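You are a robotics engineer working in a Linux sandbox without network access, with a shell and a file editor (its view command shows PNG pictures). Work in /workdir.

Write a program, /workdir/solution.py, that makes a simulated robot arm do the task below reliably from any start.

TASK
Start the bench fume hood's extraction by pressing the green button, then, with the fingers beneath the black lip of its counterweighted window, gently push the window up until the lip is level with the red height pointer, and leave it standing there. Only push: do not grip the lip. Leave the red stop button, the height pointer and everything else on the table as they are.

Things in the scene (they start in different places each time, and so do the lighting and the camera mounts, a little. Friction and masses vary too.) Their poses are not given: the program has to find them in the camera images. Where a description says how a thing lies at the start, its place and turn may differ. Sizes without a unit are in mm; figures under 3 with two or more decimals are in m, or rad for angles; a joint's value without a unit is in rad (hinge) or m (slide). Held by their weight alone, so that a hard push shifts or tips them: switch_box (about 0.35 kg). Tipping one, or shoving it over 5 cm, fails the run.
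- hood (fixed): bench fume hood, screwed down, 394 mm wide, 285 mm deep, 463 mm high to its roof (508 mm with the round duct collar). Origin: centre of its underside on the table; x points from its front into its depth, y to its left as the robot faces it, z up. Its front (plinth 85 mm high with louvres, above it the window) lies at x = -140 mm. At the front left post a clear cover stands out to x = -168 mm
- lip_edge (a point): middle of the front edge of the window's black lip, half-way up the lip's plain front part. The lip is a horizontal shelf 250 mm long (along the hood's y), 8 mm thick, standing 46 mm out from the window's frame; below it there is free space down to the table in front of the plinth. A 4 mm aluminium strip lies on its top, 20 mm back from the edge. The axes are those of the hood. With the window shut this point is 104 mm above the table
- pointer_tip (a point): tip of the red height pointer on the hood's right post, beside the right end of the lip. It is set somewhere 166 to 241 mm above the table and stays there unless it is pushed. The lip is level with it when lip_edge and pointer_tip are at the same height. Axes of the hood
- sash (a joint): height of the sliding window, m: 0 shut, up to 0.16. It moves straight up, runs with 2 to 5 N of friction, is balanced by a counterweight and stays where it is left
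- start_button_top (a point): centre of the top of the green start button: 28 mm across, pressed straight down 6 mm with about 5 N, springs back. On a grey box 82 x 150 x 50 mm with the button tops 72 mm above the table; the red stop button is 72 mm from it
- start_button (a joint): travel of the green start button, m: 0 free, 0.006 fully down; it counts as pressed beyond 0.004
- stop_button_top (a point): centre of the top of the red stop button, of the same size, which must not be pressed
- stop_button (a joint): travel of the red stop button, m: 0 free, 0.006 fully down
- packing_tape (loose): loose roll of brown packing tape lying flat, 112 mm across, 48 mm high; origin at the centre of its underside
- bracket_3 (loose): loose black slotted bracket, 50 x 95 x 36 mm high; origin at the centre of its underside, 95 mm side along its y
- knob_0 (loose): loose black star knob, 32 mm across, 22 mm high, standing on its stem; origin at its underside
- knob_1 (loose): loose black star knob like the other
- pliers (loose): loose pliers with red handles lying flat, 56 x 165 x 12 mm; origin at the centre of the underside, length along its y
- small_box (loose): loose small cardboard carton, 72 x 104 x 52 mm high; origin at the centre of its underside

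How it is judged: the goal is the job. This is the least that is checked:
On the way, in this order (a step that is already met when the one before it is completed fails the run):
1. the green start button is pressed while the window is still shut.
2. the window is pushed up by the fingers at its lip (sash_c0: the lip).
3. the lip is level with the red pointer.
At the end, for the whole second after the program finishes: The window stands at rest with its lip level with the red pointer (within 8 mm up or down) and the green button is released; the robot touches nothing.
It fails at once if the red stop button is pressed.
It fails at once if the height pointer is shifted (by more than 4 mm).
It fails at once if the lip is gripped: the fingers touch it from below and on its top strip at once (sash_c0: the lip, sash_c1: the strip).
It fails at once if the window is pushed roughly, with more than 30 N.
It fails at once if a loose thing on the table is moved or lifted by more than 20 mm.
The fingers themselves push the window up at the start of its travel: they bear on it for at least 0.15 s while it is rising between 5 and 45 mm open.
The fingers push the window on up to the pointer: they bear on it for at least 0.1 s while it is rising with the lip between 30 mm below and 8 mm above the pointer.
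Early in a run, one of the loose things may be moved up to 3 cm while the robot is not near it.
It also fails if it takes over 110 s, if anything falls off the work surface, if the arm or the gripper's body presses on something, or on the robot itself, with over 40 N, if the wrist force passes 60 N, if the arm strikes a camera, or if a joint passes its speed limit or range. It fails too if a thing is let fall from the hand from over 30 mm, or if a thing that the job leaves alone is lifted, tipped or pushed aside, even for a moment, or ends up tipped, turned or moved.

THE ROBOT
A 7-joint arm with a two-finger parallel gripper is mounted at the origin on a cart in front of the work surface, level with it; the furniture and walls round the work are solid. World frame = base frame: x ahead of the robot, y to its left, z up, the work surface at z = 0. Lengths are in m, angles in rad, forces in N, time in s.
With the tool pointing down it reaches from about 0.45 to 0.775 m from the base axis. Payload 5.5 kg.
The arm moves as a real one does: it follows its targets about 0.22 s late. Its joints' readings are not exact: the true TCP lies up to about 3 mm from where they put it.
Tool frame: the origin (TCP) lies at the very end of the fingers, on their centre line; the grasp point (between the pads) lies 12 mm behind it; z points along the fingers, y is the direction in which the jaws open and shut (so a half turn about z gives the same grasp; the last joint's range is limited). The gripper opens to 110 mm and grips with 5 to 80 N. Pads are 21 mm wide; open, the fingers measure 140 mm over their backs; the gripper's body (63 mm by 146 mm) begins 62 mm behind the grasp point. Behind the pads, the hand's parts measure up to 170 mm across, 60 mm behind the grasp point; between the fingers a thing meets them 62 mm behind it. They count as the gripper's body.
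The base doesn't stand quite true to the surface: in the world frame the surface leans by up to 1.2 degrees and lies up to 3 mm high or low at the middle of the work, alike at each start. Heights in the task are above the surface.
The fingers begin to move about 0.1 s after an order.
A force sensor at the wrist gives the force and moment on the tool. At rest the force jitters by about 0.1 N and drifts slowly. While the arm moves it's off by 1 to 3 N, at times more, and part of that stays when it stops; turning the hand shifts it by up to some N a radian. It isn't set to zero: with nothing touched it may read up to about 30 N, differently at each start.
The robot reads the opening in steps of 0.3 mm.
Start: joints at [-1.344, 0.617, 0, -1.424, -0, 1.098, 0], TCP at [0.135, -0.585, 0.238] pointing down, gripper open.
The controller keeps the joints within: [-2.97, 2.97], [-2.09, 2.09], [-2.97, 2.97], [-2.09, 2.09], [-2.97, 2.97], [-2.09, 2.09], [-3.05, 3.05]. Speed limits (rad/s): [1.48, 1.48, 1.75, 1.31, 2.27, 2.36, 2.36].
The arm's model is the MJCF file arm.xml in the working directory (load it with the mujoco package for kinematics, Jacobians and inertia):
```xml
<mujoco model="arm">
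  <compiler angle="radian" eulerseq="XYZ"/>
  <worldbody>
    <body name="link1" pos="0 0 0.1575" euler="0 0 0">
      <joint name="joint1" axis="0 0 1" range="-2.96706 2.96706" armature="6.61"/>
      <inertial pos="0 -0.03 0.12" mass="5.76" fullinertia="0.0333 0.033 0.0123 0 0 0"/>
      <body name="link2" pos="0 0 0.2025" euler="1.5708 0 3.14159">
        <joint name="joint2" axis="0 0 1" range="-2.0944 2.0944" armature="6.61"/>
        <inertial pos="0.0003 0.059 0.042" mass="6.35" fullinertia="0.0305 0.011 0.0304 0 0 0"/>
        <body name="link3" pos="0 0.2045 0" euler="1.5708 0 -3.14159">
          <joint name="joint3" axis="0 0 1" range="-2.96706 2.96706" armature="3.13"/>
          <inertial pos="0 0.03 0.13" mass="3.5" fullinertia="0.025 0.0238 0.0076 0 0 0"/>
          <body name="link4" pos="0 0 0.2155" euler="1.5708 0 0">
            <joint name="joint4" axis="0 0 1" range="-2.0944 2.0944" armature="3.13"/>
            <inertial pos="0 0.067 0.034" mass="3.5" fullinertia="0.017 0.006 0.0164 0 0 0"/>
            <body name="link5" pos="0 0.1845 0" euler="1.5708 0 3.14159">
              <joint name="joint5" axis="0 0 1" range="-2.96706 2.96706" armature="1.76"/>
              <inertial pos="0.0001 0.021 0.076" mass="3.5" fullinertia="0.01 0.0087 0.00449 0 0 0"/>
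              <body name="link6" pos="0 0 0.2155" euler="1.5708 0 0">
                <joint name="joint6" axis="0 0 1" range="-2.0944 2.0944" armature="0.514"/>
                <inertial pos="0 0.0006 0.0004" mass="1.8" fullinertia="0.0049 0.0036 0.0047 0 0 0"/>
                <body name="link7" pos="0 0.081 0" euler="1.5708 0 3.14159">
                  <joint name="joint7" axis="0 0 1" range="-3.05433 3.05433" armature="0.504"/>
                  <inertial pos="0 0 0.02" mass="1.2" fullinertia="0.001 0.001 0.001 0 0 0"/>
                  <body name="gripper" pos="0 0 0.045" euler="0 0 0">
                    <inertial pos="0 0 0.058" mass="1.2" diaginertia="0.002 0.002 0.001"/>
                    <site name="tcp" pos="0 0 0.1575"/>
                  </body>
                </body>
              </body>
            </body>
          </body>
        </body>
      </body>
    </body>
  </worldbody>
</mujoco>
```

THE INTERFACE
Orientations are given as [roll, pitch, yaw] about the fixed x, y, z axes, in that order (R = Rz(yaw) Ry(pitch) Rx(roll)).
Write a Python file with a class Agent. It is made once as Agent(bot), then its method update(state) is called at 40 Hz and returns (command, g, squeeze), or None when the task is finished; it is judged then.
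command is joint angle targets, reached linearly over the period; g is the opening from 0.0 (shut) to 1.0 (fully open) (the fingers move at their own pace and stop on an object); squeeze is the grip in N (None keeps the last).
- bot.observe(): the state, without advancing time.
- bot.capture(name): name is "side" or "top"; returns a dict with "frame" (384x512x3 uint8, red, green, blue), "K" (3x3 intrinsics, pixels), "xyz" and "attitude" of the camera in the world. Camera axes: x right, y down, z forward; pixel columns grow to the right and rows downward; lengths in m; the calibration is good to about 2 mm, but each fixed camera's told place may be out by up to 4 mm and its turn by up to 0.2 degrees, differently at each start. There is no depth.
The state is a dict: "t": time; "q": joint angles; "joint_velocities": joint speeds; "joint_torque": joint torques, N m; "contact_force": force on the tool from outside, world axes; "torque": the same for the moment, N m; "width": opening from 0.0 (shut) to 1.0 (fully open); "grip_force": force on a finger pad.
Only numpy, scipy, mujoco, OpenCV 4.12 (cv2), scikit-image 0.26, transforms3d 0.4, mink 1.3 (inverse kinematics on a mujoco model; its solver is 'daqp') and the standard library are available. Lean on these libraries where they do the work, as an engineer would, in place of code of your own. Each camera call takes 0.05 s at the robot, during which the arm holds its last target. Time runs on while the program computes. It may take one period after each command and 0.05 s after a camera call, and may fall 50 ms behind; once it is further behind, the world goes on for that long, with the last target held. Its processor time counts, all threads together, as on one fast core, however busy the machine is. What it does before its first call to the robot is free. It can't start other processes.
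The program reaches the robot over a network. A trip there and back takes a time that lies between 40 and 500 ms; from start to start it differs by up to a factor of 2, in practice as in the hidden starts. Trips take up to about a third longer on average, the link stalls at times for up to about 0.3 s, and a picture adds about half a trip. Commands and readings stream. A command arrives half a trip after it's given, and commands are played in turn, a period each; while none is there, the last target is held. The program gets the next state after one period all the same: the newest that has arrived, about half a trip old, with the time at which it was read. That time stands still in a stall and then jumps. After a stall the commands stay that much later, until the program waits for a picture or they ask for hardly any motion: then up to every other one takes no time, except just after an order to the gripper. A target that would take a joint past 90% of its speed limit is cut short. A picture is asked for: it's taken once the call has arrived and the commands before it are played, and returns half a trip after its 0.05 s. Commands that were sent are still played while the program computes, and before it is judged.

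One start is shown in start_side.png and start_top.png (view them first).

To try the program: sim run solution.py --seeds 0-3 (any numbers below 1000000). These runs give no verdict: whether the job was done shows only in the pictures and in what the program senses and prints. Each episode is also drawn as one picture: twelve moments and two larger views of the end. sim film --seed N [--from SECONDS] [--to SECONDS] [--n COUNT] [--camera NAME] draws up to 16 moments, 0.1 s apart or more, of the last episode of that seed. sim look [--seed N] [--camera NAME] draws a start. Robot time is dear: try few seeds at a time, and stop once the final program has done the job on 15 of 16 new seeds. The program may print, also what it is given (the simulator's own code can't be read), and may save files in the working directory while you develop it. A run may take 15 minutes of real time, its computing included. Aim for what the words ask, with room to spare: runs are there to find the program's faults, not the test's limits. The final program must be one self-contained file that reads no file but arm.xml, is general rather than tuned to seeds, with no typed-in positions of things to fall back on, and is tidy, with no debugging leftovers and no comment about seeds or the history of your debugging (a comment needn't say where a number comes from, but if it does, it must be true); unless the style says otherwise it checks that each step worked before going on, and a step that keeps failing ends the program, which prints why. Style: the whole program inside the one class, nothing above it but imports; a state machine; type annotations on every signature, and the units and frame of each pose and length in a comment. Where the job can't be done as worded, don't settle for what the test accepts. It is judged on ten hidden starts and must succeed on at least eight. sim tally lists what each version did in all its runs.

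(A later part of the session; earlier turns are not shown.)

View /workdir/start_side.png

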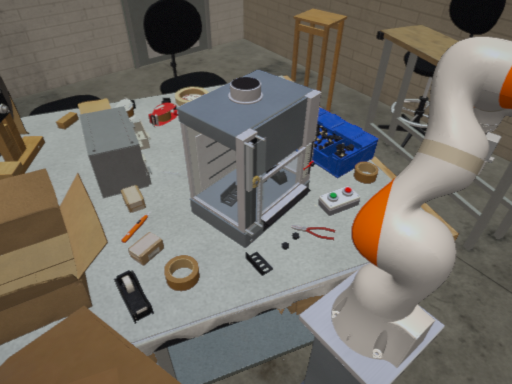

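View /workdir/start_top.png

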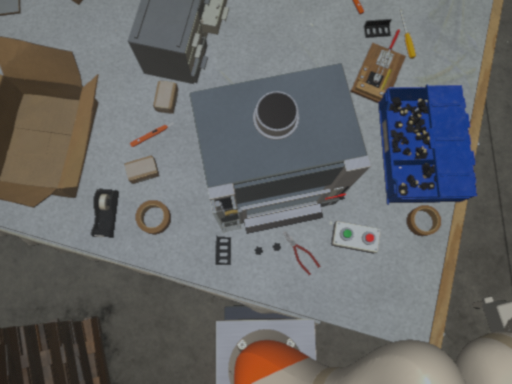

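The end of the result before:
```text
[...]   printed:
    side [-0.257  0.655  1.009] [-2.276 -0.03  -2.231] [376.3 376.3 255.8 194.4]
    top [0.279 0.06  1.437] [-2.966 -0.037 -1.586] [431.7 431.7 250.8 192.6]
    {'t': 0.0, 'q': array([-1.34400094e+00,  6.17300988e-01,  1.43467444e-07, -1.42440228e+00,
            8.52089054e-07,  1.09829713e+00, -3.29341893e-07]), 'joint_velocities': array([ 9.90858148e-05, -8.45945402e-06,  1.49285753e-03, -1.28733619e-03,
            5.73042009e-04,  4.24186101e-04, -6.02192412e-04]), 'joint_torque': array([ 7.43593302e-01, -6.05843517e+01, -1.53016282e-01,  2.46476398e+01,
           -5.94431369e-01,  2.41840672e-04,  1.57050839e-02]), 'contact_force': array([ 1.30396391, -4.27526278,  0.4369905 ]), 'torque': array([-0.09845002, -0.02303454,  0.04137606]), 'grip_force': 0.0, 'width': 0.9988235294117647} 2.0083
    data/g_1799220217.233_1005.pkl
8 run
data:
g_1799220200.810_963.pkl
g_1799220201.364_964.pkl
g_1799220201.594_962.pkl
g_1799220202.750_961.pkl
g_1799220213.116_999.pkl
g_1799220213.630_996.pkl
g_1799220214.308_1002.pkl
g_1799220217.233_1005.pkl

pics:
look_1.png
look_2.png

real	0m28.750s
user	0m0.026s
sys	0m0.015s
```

```bash
cd /workdir/data; i=0; for p in 961 963 962 964 996 999 1002 1005; do mv g_*_$p.pkl s$i.pkl; i=$((i+1)); done; cd ..; python -c "
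import cv2,pickle,numpy as np
for n,(r0,r1,c0,c1) in [('side',(40,300,140,400)),('top',(40,300,150,410))]:
    ims=[]
    for i in range(8):
        d=pickle.load(open(f'data/s{i}.pkl','rb'))
        f=np.array([c['frame'] for c in d[n]],float); print(f.std(0).mean())
        ims.append(cv2.resize(f.mean(0).astype('uint8')[r0:r1,c0:c1,::-1],None,fx=1.9,fy=1.9,interpolation=cv2.INTER_CUBIC))
    cv2.imwrite(f'/tmp/m_{n}.png',np.vstack([np.hstack(ims[:4]),np.hstack(ims[4:])]))
"
```

View /tmp/m_side.png

View /tmp/m_top.png

```text
0.27409492278462516
0.26837533804514063
0.25809130255356066
0.28482549343326347
0.2556537318236767
0.2779358513930319
0.29730093465664376
0.2552826829727058
0.32722446457322185
0.33459005987726664
0.33225280859117423
0.32984435626654
0.33611004394006766
0.3369062483128718
0.33770122095381877
0.3344659030179829
```

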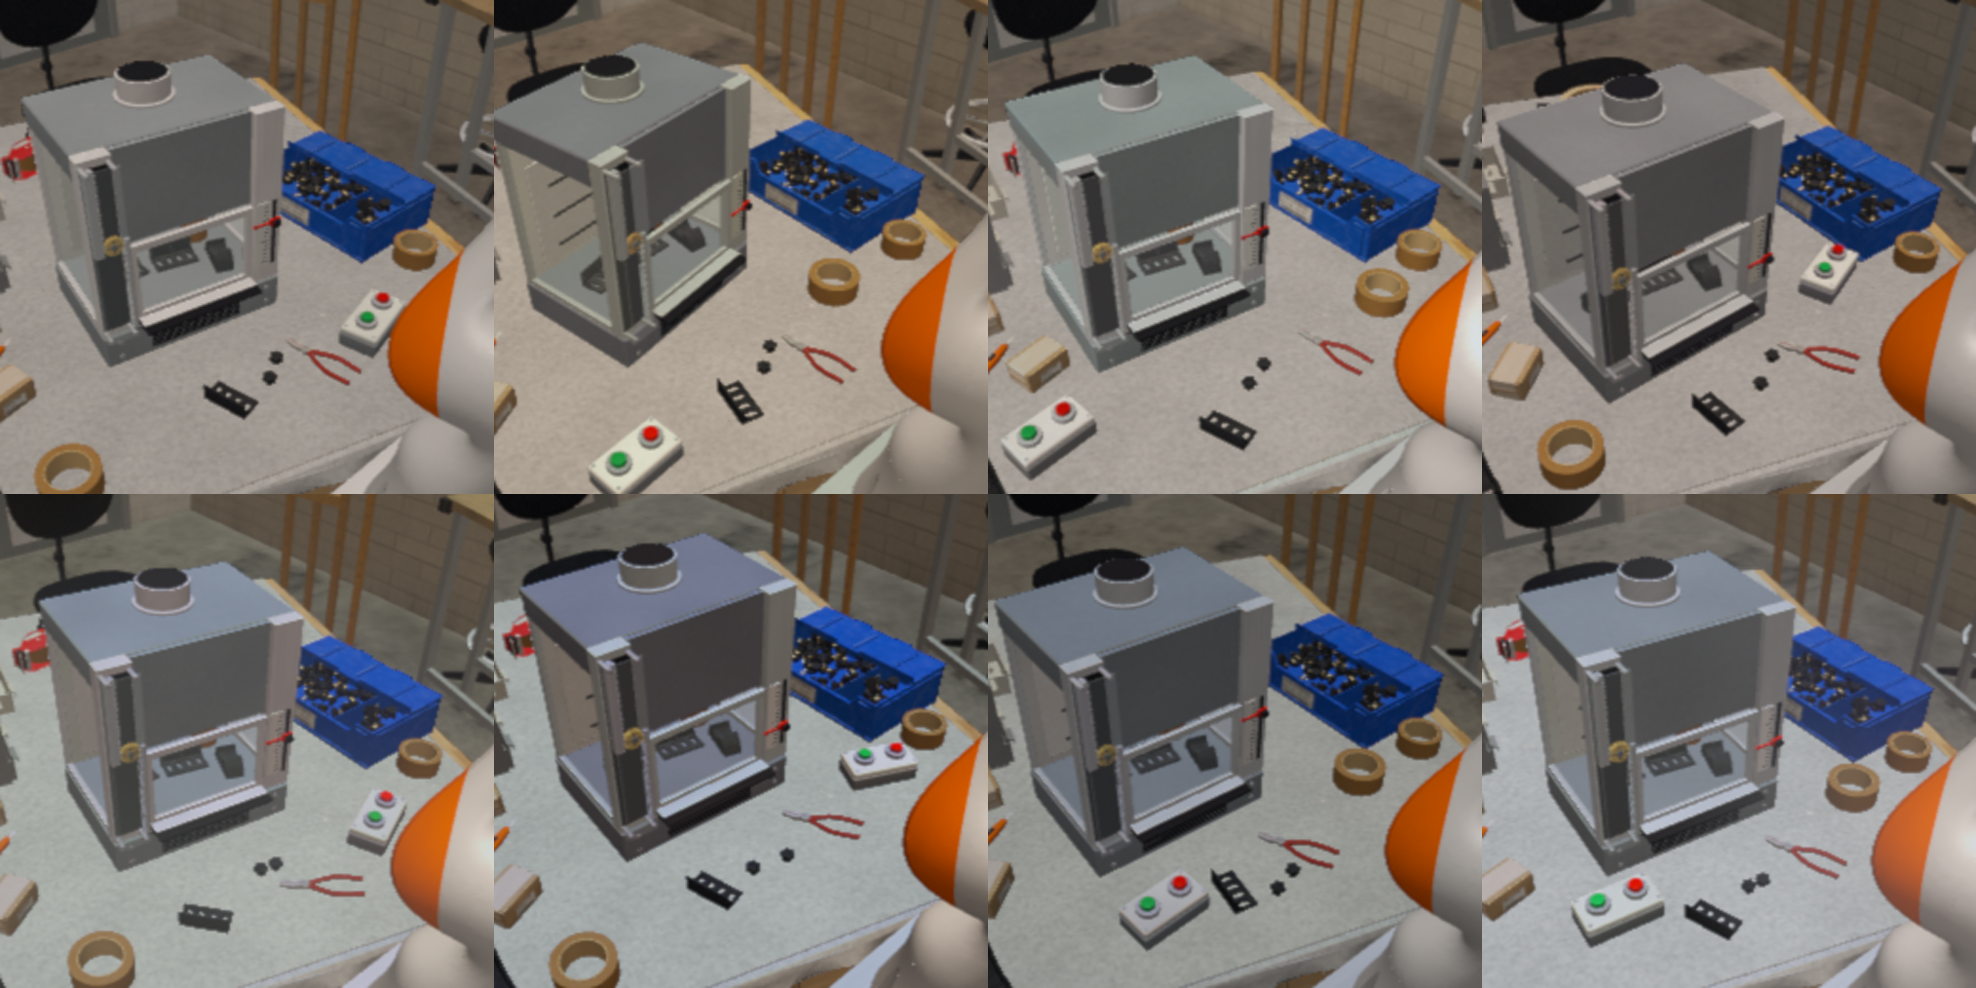

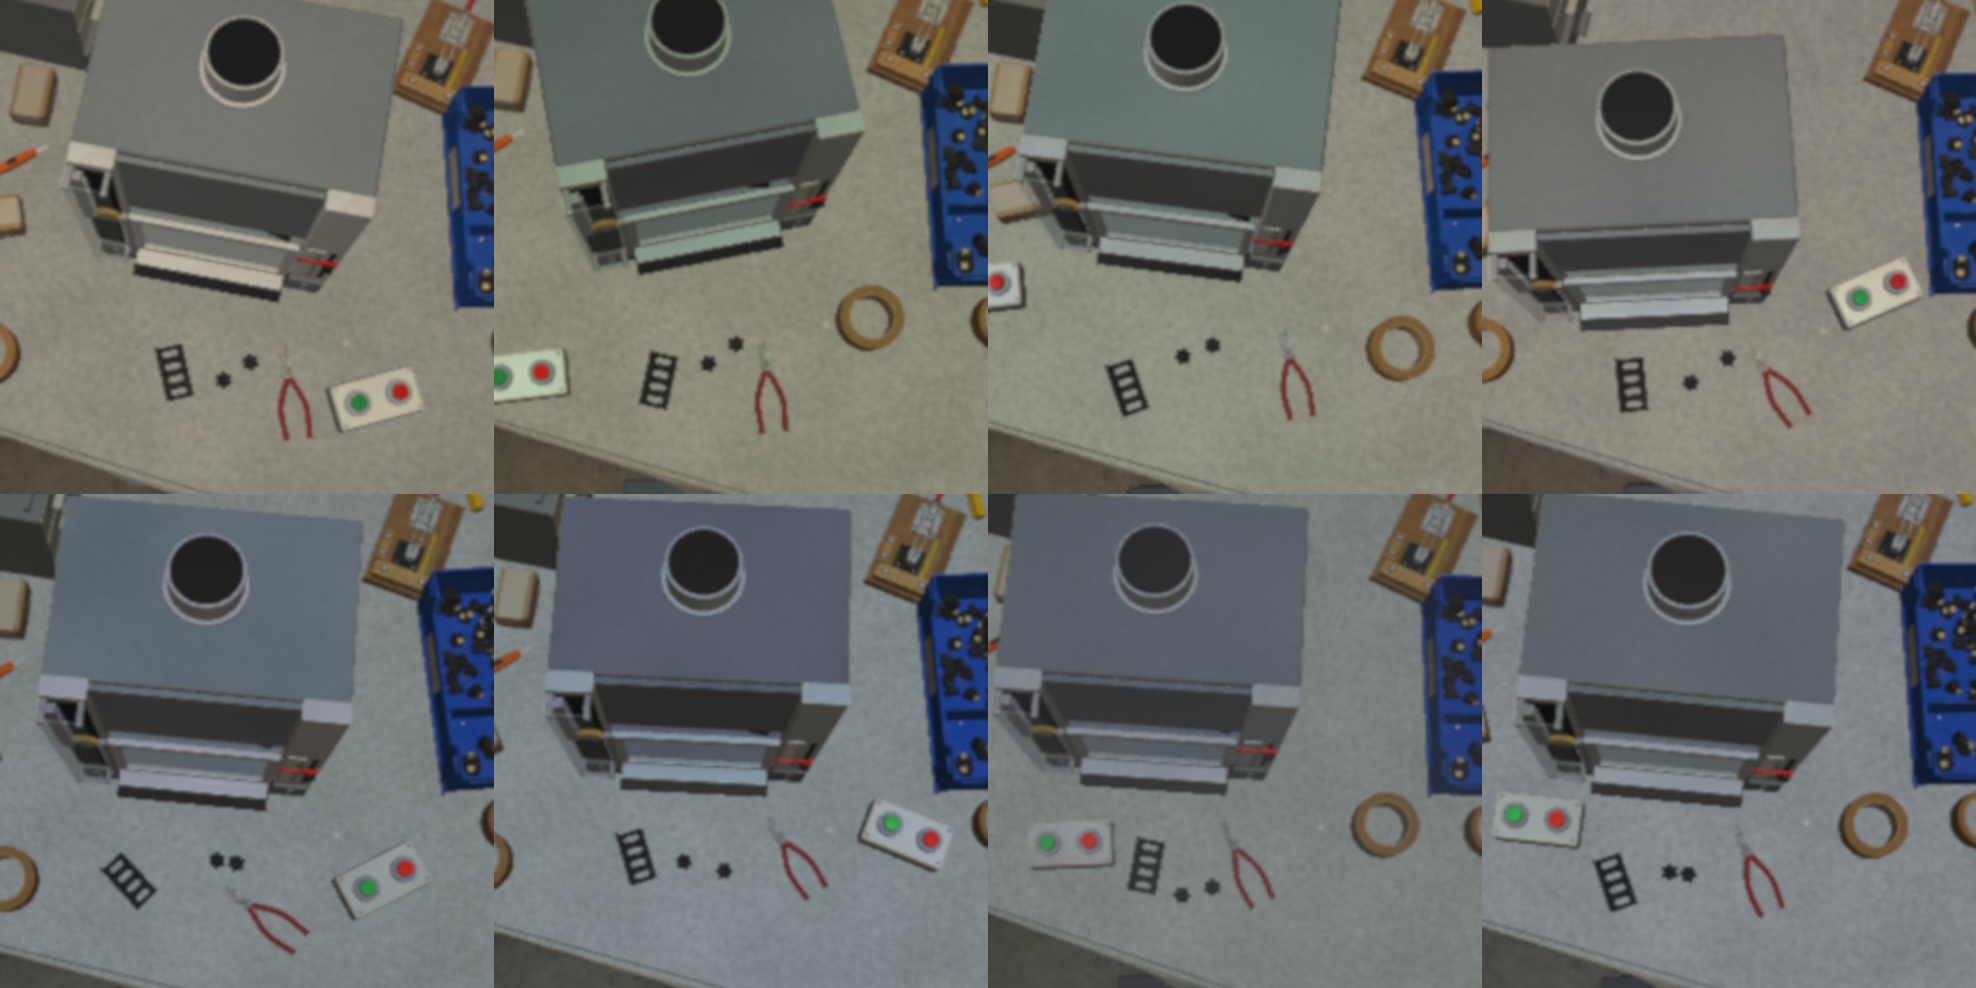

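```bash
cd /workdir; cat > util.py <<'E'
import cv2,pickle,numpy as np
from transforms3d.euler import euler2mat
def load(i):
    d=pickle.load(open(f'data/s{i}.pkl','rb')); o={}
    for n in ['side','top']:
        c=dict(d[n][0]); c['R']=euler2mat(*c['attitude']); c['xyz']=np.array(c['xyz']); c['K']=np.array(c['K']); o[n]=c
    return o
def ray(c,uv): 
    r=c['R']@np.linalg.solve(c['K'],[uv[0],uv[1],1.]); return r/np.linalg.norm(r)
def atz(c,uv,z):
    r=ray(c,uv); return c['xyz']+r*(z-c['xyz'][2])/r[2]
def proj(c,P):
    p=(np.atleast_2d(P)-c['xyz'])@c['R']@c['K'].T; return p[:,:2]/p[:,2:]
def zoom(c,u0,v0,w,h,s,grid=True):
    im=cv2.resize(c['frame'][v0:v0+h,u0:u0+w,::-1],None,fx=s,fy=s,interpolation=cv2.INTER_CUBIC)
    im=np.clip(255*(im/200.)**.8,0,255).astype('uint8')
    if grid:
      for u in range(0,w,10): x=int((u+.5)*s); cv2.line(im,(x,0),(x,10),(0,255,255)); cv2.putText(im,str(u+u0),(x,22),0,.45,(0,255,255))
      for v in range(0,h,10): y=int((v+.5)*s); cv2.line(im,(0,y),(10,y),(0,255,255)); cv2.putText(im,str(v+v0),(12,y+5),0,.45,(0,255,255))
    return im
E
python -c "
from util import *
d=load(0)
cv2.imwrite('/tmp/a.png',zoom(d['side'],180,130,120,110,12))
cv2.imwrite('/tmp/b.png',zoom(d['top'],180,100,180,110,10))
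"
```

View /tmp/a.png

View /tmp/b.png

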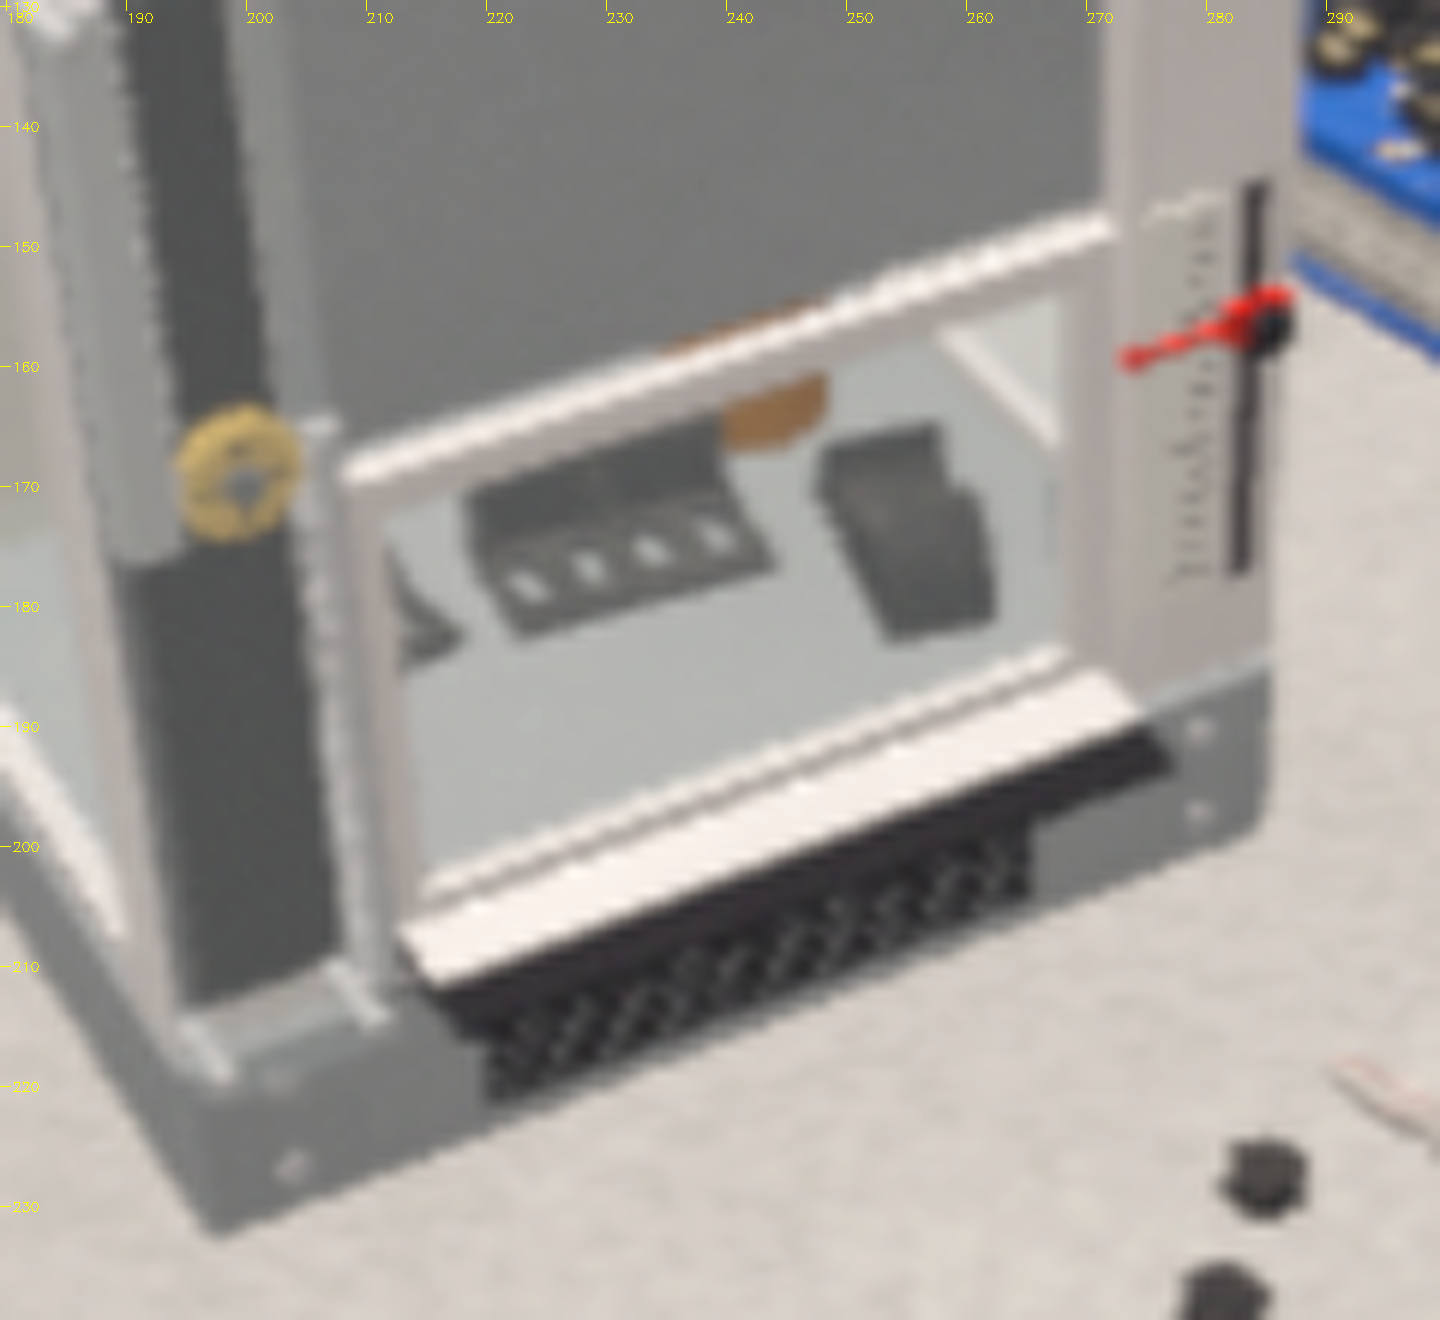

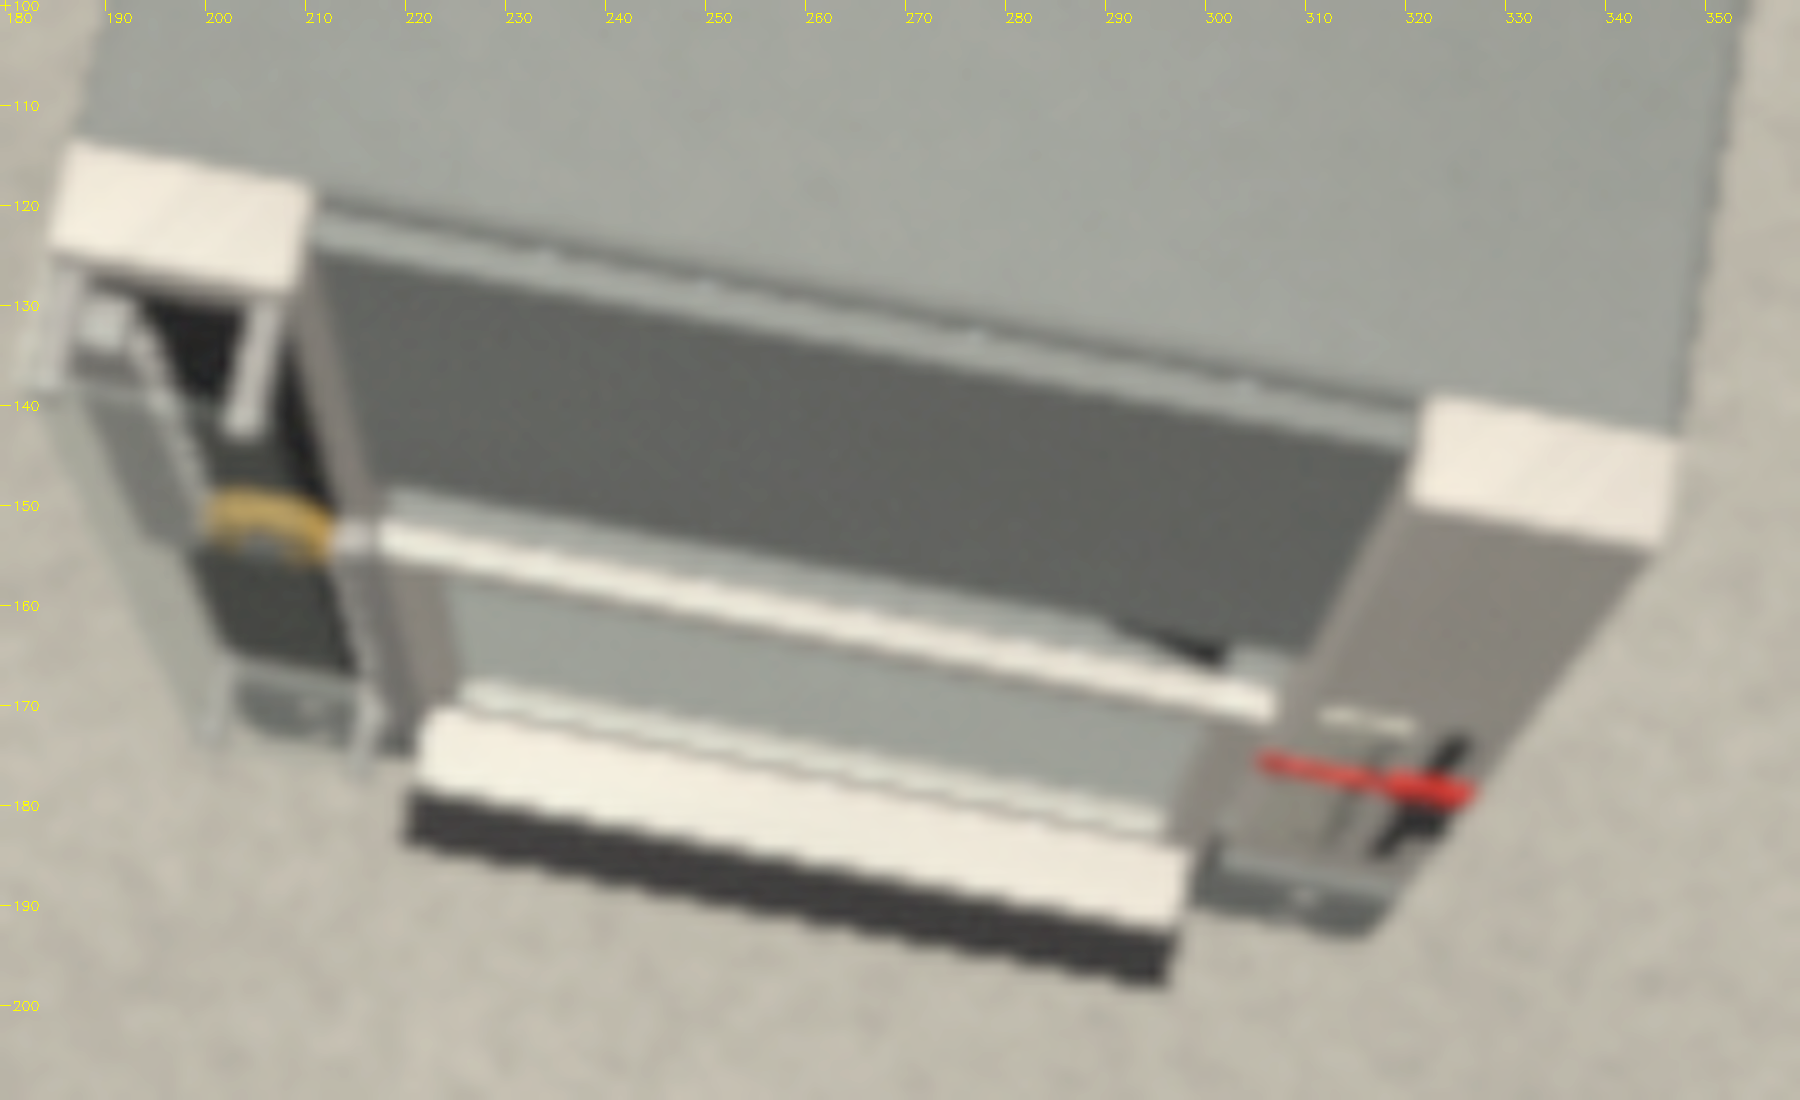

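```bash
cd /workdir; cat > tri.py <<'E'
from util import *
d=load(0)
S=lambda x,y:(180+x/12-.5,130+y/12-.5); T=lambda x,y:(180+x/10-.5,100+y/10-.5)
def tri(a,b):
    A=0;B=0
    for c,uv in((d['side'],a),(d['top'],b)):
        r=ray(c,uv);M=np.eye(3)-np.outer(r,r);A=A+M;B=B+M@c['xyz']
    p=np.linalg.solve(A,B);return p,np.linalg.norm(proj(d['side'],p)-a)
P={'stripFL':(S(435,988),T(415,785)),'stripFR':(S(1148,715),T(1180,930)),'stripBL':(S(395,930),T(428,705)),'stripBR':(S(1095,668),T(1192,850)),
'lipR':(S(1178,768),T(1168,990)),'tip':(S(1118,362),T(1255,760)),'ptrend':(S(1292,295),T(1476,795)),'plinthR':(S(1265,828),T(1372,940)),'topbarR':(S(1115,225),T(1275,708)),'topbarL':(S(345,472),T(380,535))}
W={k:tri(*v) for k,v in P.items()}
for k in W: print(k,W[k][0].round(4),round(W[k][1],2))
y=W['stripFL'][0]-W['stripFR'][0]; yaw=np.arctan2(-y[0],y[1]); print(yaw)
R=euler2mat(0,0,yaw); o=(W['stripFL'][0]+W['stripFR'][0])/2; o[2]=0
for k in W: print(k,((W[k][0]-o)@R*1000).round(1))
for k,uv in dict(a=T(70,140),b=T(315,185),c=T(48,248),d=T(298,295),e=T(1428,393),f=T(1682,440),g=T(1408,503),h=T(1662,550)).items():
    print(k,((atz(d['top'],uv,.463)-o)@R*1000).round(1))
cv2.imwrite('/tmp/a.png',zoom(d['side'],140,55,170,190,7))
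cv2.imwrite('/tmp/b.png',zoom(d['top'],170,20,210,190,6))
E
python tri.py
```

View /tmp/a.png

View /tmp/b.png

```text
stripFL [0.5893 0.1387 0.0924] 0.29
stripFR [ 0.5399 -0.1059  0.0984] 0.43
stripBL [0.615  0.1346 0.0957] 0.27
stripBR [ 0.5669 -0.1094  0.0992] 0.07
lipR [ 0.5221 -0.1028  0.0894] 0.45
tip [ 0.5676 -0.1143  0.217 ] 0.3
ptrend [ 0.5567 -0.1782  0.2191] 0.25
plinthR [ 0.5576 -0.1837 -0.005 ] 0.13
topbarR [ 0.5708 -0.1137  0.2657] 0.39
topbarL [0.619  0.1369 0.2675] 1.2
-0.19919008396756963
stripFL [ -0.  124.8  92.4]
stripFR [  -0.  -124.8   98.4]
stripBL [ 26.  125.9  95.7]
stripBR [  27.1 -122.8   99.2]
lipR [ -18.1 -125.2   89.4]
tip [  28.8 -127.5  217. ]
ptrend [  30.8 -192.3  219.1]
plinthR [  32.7 -197.5   -5. ]
topbarR [  31.8 -126.2  265.7]
topbarL [ 29.5 128.9 267.5]
a [ 59.5 201.5 463. ]
b [ 60.1 141.5 463. ]
c [ 31.9 200.6 463. ]
d [ 32.2 139.6 463. ]
e [  61.7 -129.2  463. ]
f [  62.2 -190.5  463. ]
g [  33.9 -129.   463. ]
h [  34.4 -190.   463. ]
```

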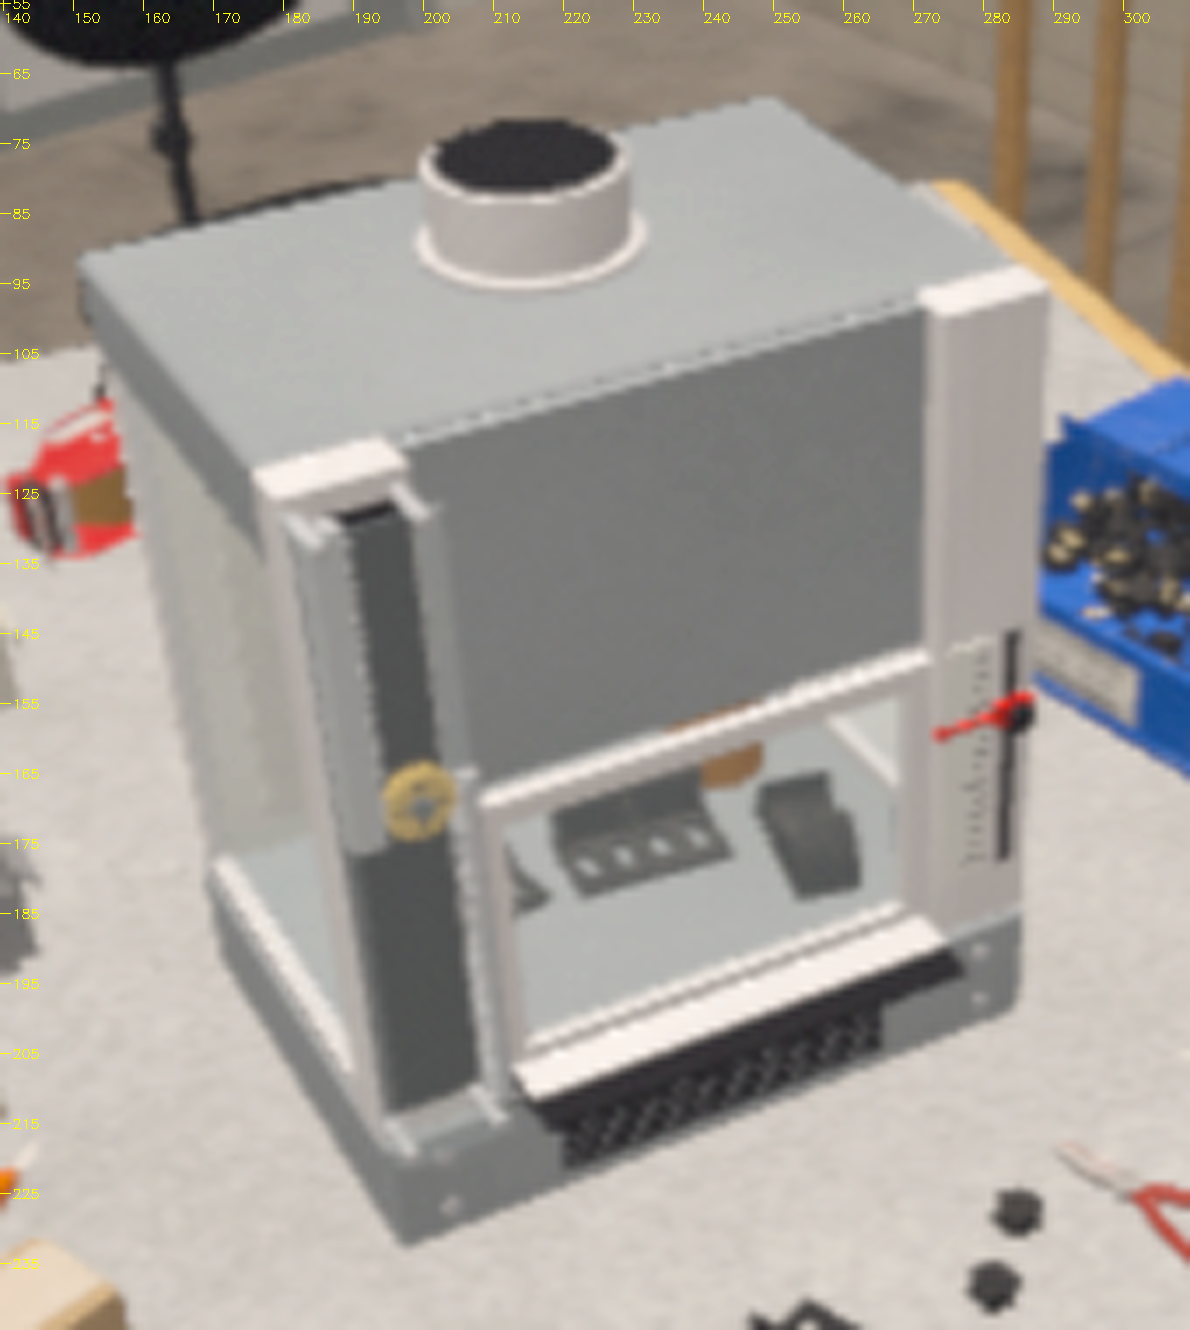

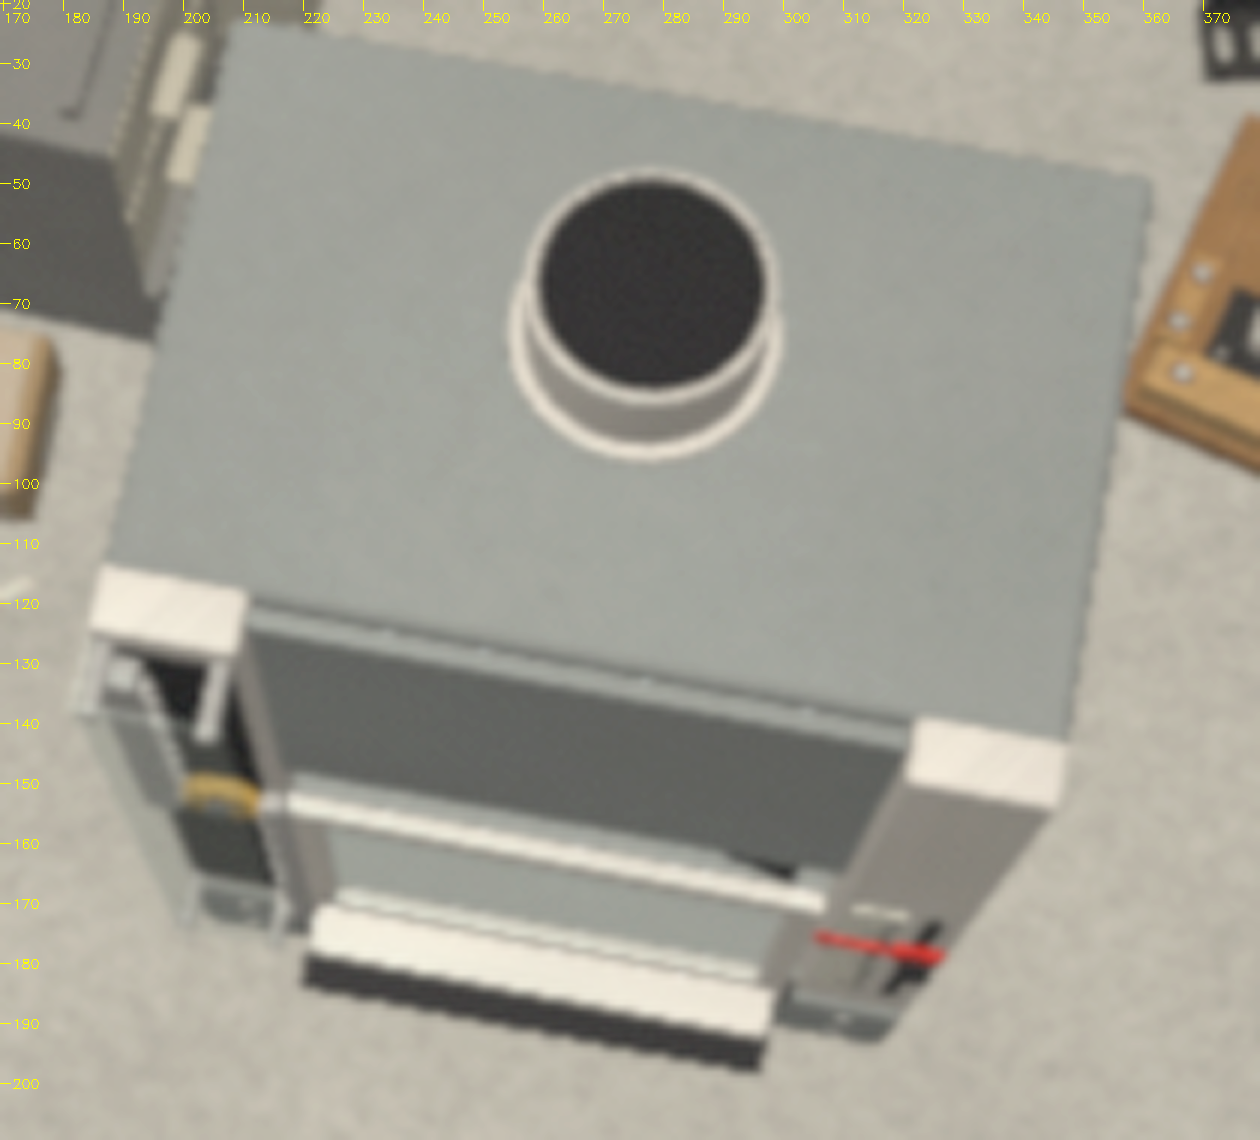

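```bash
cd /workdir; cat > cal.py <<'E'
from util import *
from scipy.ndimage import map_coordinates, gaussian_filter
from scipy.optimize import least_squares
from scipy.spatial.transform import Rotation as Ro
import sys,glob
G0=dict(xs=-170.,xsb=-144.,zs=112.,ys=125.,xl=-190.,xpf=-137.,xpb=-109.,ypi=135.,ypo=196.,zp=463.,xb=145.,yr=196.,ypl=197.,xd=20.,rd=42.,zd=508.,zs_s=110.,zsb_s=112.,xpl=-140.,ysl=125.,zpost=463.)
def edges(g):
    E=[] # cam,a,b,pol (brighter side: left of a->b in image when +1), 0 unknown
    def e(c,a,b,pol,n): E.append((c,np.array(a)/1e3,np.array(b)/1e3,pol,n))
    class O:pass
    o=O();o.__dict__.update(g)
    e('top',(o.xs,115,111),(o.xs,-115,111),1,16)
    e('side',(o.xs,115,o.zs_s),(o.xs,-115,o.zs_s),1,16)
    e('top',(o.xl,115,100),(o.xl,-115,100),-1,16)
    for s in (1,-1):
        e('top',(o.xs+8,s*o.ys,112),(o.xs+18,s*o.ys,112),-s,3)
        e('side',(o.xs+8,s*o.ys,112),(o.xs+18,s*o.ys,112),-s,3)
        for c in ('top','side'):
            e(c,(o.xpf,s*145,o.zpost),(o.xpf,s*187,o.zpost),s,5)
            e(c,(o.xpb,s*145,o.zpost),(o.xpb,s*187,o.zpost),-s,5)
            e(c,(-130,s*o.ypi,o.zpost),(-116,s*o.ypi,o.zpost),s,3)
        e('top',(-90,s*o.yr,o.zp),(130,s*o.yr,o.zp),0,10)
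        e('side',(-90,s*o.yr,o.zp),(130,s*o.yr,o.zp),0,10)
    e('top',(o.xb,180,o.zp),(o.xb,-180,o.zp),0,12)
    e('side',(o.xb,180,o.zp),(o.xb,-180,o.zp),0,12)
    e('side',(o.xpl,185,0),(o.xpl,115,0),-1,6)
    e('side',(o.xpl,-115,0),(o.xpl,-185,0),-1,6)
    e('top',(o.xpl,-140,0),(o.xpl,-185,0),-1,4)
    e('side',(130,o.ypl,0),(-130,o.ypl,0),-1,12)
    out={'top':[],'side':[]}
    for k,(c,a,b,pol,n) in enumerate(E):
        for t in np.linspace(0,1,n): out[c].append(np.r_[a+t*(b-a),(b-a)/np.linalg.norm(b-a),pol,k])
    for c in out:
        for t in np.linspace(0,2*np.pi,16,endpoint=False):
            out[c].append(np.r_[(o.xd+o.rd*np.cos(t))/1e3,o.rd*np.sin(t)/1e3,o.zd/1e3,-np.sin(t),np.cos(t),0,-1,99])
    return {c:np.array(v) for c,v in out.items()}
def cams(d,p):
    return {n:dict(d[n],xyz=d[n]['xyz']+p[6+6*i:9+6*i],R=Ro.from_rotvec(p[9+6*i:12+6*i]).as_matrix()@d[n]['R']) for i,n in enumerate(['top','side'])}
def HR(p): return euler2mat(p[3],p[4],0)@euler2mat(0,0,p[5])
def W(p,P): return P@HR(p).T+p[:3]
def measure(d,p,E,rad):
    M={};C=cams(d,p)
    for n in E:
        e=E[n];uv=proj(C[n],W(p,e[:,:3]));t=proj(C[n],W(p,e[:,:3]+.001*e[:,3:6]))-uv;t/=np.linalg.norm(t,axis=1)[:,None]
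        nr=np.c_[t[:,1],-t[:,0]];s=np.arange(-rad-.5,rad+.6,.25)
        pr=0
        for k in (-1,0,1):
            q=(uv+k*t)[:,None]+s[None,:,None]*nr[:,None]
            pr=pr+map_coordinates(d[n]['g'],[q[...,1],q[...,0]],order=3,prefilter=False,mode='nearest')/3
        g=pr[:,4:]-pr[:,:-4];g=np.where(e[:,6:7]==0,abs(g),g*e[:,6:7]);s=s[2:-2]
        i=g.argmax(1);ok=(i>0)&(i<len(s)-1);i=i.clip(1,len(s)-2);r=np.arange(len(i))
        a,b,c=g[r,i-1],g[r,i],g[r,i+1];off=s[i]+.25*.5*(a-c)/np.minimum(a-2*b+c,-1e-6)
        ok&=b>4;M[n]=(uv+off.clip(-9,9)[:,None]*nr,nr,ok)
    return M
SIG=np.r_[[.0025]*3,[.002]*3,[.0025]*3,[.002]*3]
def res(d,p,E,M):
    C=cams(d,p);r=[]
    for n in E: r.append(((proj(C[n],W(p,E[n][:,:3]))-M[n][0])*M[n][1]).sum(1)*M[n][2]/.3)
    return np.concatenate(r+[p[6:]/SIG])
def init(d):
    c=d['top'];g=c['g'];t=np.zeros((47,47),np.float32)+.6;cv2.circle(t,(23,23),20,1,-1);cv2.circle(t,(23,23),18,0,-1)
    m=cv2.matchTemplate(g.astype('f4'),t,cv2.TM_CCOEFF_NORMED);_,v,_,l=cv2.minMaxLoc(m);dc=atz(c,np.add(l,23),.508)
    best=(-1e9,)
    for y in np.arange(-.6,.6,.01):
      for dx in np.arange(-.02,.021,.005):
        p=np.zeros(18);p[5]=y;p[:2]=dc[:2]-HR(p)[:2,0]*(.02+dx)
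        f=lambda x:map_coordinates(g,proj(c,W(p,np.c_[np.full(20,x),np.linspace(-.12,.12,20),np.full(20,.11)]))[:,::-1].T,order=1).mean()
        s=f(-.16)-2*f(-.18)+f(-.2)
        if s>best[0]:best=(s,p)
    return best[1]
if __name__=='__main__':
    N=len(glob.glob('data/s*.pkl'));D=[load(i) for i in range(N)]
    for d in D:
        for n in d:d[n]['g']=d[n]['frame'].mean(2)
    Ps=[init(d) for d in D];G=dict(G0)
    free=['xs','xpf','xpb','ypi','xb','yr','ypl','xd','rd','zs_s','zpost','xl','ys','zd','zp']
    for it,rad in enumerate([4,3,2,2,1.5,1.5]):
        E=edges(G);Ms=[]
        for i,d in enumerate(D):
            for _ in range(2):
                M=measure(d,Ps[i],E,rad);Ps[i]=least_squares(lambda p:res(d,p,E,M),Ps[i],loss='soft_l1',x_scale=.002).x
            Ms.append(measure(d,Ps[i],E,rad))
        # joint Gauss-Newton
        for _ in range(3):
            E=edges(G);Es=[edges({**G,k:G[k]+.1}) for k in free];H=np.eye(len(free))/100;b=np.array([(G[k]-G0[k])/100 for k in free]);S=[]
            for d,p,M in zip(D,Ps,Ms):
                r=res(d,p,E,M);w=1/np.sqrt(1+r**2);w[-12:]=1
                Jg=np.array([(res(d,p,e,M)-r)/.1 for e in Es]).T;Jp=np.array([(res(d,p+1e-5*x,E,M)-r)/1e-5 for x in np.eye(18)]).T
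                A=np.linalg.inv(Jp.T*w@Jp);B=Jp.T*w@Jg;c=Jp.T*w@r
                H+=Jg.T*w@Jg-B.T@A@B;b+=Jg.T*w@r-B.T@A@c;S.append((A,B,c))
            dg=-np.linalg.solve(H,b)
            for k,v in zip(free,dg):G[k]+=v
            for i,(A,B,c) in enumerate(S):Ps[i]=Ps[i]-A@(c+B@dg)
        print({k:round(float(G[k]),1) for k in free})
    E=edges(G);ids=np.r_[E['top'][:,7],E['side'][:,7]+100];Rs=np.array([res(d,p,E,M)[:-12]*.3 for d,p,M in zip(D,Ps,Ms)])
    for k in np.unique(ids):
        r=Rs[:,ids==k];print(int(k),round((r!=0).mean(),2),r[r!=0].mean().round(2),r[r!=0].std().round(2),end=' | ')
    np.set_printoptions(suppress=True,linewidth=200,precision=1);print();print(np.array(Ps)*1e3)
    pickle.dump((G,Ps),open('cal.pkl','wb'))
    ims=[]
    for n,box in (('side',(140,55,170,190)),('top',(170,20,210,190))):
        im=zoom(D[0][n],*box,5)
        for uv,ok in zip(proj(cams(D[0],Ps[0])[n],W(Ps[0],E[n][:,:3])),Ms[0][n][2]):cv2.circle(im,tuple(((uv-box[:2]+.5)*5).astype(int).tolist()),2,(0,255,0) if ok else (0,0,255),-1)
        ims.append(im)
    cv2.imwrite('/tmp/a.png',np.hstack(ims))
E
time python cal.py
```

View /tmp/a.png

```text
{'xs': -174.2, 'xpf': -152.3, 'xpb': -141.9, 'ypi': 135.0, 'xb': 136.3, 'yr': 196.0, 'ypl': 190.8, 'xd': 3.7, 'rd': 43.3, 'zs_s': 103.7, 'zpost': 459.6, 'xl': -191.9, 'ys': 122.9, 'zd': 513.6, 'zp': 460.9}
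{'xs': -174.8, 'xpf': -153.9, 'xpb': -142.2, 'ypi': 135.7, 'xb': 136.7, 'yr': 196.7, 'ypl': 190.8, 'xd': 3.5, 'rd': 46.4, 'zs_s': 104.0, 'zpost': 457.1, 'xl': -192.4, 'ys': 123.0, 'zd': 514.5, 'zp': 460.0}
{'xs': -175.0, 'xpf': -155.0, 'xpb': -142.6, 'ypi': 136.1, 'xb': 137.5, 'yr': 197.3, 'ypl': 191.5, 'xd': 3.8, 'rd': 48.0, 'zs_s': 104.6, 'zpost': 458.6, 'xl': -192.6, 'ys': 123.3, 'zd': 515.7, 'zp': 460.3}
{'xs': -175.0, 'xpf': -155.6, 'xpb': -142.4, 'ypi': 136.1, 'xb': 137.8, 'yr': 197.4, 'ypl': 191.6, 'xd': 3.7, 'rd': 48.3, 'zs_s': 104.7, 'zpost': 458.7, 'xl': -192.6, 'ys': 123.4, 'zd': 515.7, 'zp': 460.1}
{'xs': -174.9, 'xpf': -156.5, 'xpb': -142.3, 'ypi': 136.2, 'xb': 138.2, 'yr': 197.4, 'ypl': 191.8, 'xd': 3.9, 'rd': 48.4, 'zs_s': 104.8, 'zpost': 459.0, 'xl': -192.5, 'ys': 123.4, 'zd': 515.9, 'zp': 460.0}
{'xs': -174.9, 'xpf': -156.7, 'xpb': -142.2, 'ypi': 136.2, 'xb': 138.3, 'yr': 197.4, 'ypl': 191.8, 'xd': 4.0, 'rd': 48.5, 'zs_s': 104.8, 'zpost': 459.1, 'xl': -192.5, 'ys': 123.4, 'zd': 515.9, 'zp': 460.0}
0 1.0 -0.01 0.14 | 2 1.0 0.01 0.17 | 3 1.0 0.19 0.18 | 5 0.18 0.09 0.38 | 6 1.0 0.01 0.29 | 7 1.0 -0.2 0.29 | 11 0.92 -0.05 0.31 | 13 1.0 -0.01 0.26 | 15 0.08 -0.23 0.33 | 16 1.0 -0.08 0.13 | 17 1.0 -0.09 0.31 | 21 0.99 -0.04 0.23 | 23 0.97 -0.03 0.25 | 27 1.0 0.18 0.17 | 99 0.57 0.04 0.56 | 101 1.0 0.0 0.04 | 104 1.0 -0.3 0.2 | 108 0.3 -0.22 0.66 | 109 1.0 -0.13 0.05 | 110 1.0 0.17 0.12 | 112 0.99 0.02 0.17 | 114 1.0 -0.08 0.17 | 118 0.2 0.43 0.6 | 119 1.0 0.01 0.04 | 120 1.0 0.13 0.21 | 122 0.89 0.04 0.13 | 124 0.75 0.09 0.21 | 125 1.0 -0.03 0.07 | 126 1.0 -0.12 0.07 | 128 1.0 -0.0 0.09 | 199 0.58 -0.12 0.6 | 
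[[ 733.8  -16.4   -7.5   -6.9   14.4 -194.    -0.1   -1.3   -3.2    0.1   -1.1    1.3    0.1    1.3    3.2   -1.7   -0.    -0.8]
 [ 752.3    8.7   -8.3  -10.3   14.8  179.1    1.6   -3.2    0.    -1.7   -2.5   -0.9   -1.6    3.2   -0.     0.9    2.1    1.3]
 [ 749.1   20.    -4.6   -6.     9.6 -162.4    0.3   -0.2   -2.7    0.5   -3.     1.2   -0.3    0.2    2.7   -1.7    2.1   -1.3]
 [ 654.6   71.    -4.9  -12.7   15.8   32.7   -0.1   -0.6   -0.2    0.2   -3.    -0.1    0.1    0.6    0.2   -0.5    2.9    0.4]
 [ 710.5   -9.9   -9.    -7.    13.3 -167.5    2.1   -3.1   -0.4   -1.7   -2.6    1.7   -2.1    3.1    0.4    0.7    1.9   -1.5]
 [ 714.    -1.    -7.3   -7.7   12.2  -86.6    0.3   -1.1    0.3   -0.2   -1.9    0.8   -0.3    1.1   -0.3    0.     2.    -0.6]
 [ 702.8   61.    -4.9   -7.7   11.7  -49.2    0.4   -0.6    0.7    0.4   -3.    -1.4   -0.4    0.6   -0.7   -0.3    3.1    1.4]
 [ 682.9    0.3   -6.1   -9.4   12.5 -108.     1.    -0.6   -0.     1.2   -2.3   -0.8   -1.     0.6    0.    -1.4    2.     0.6]]

real	0m5.200s
user	0m5.413s
sys	0m0.261s
```

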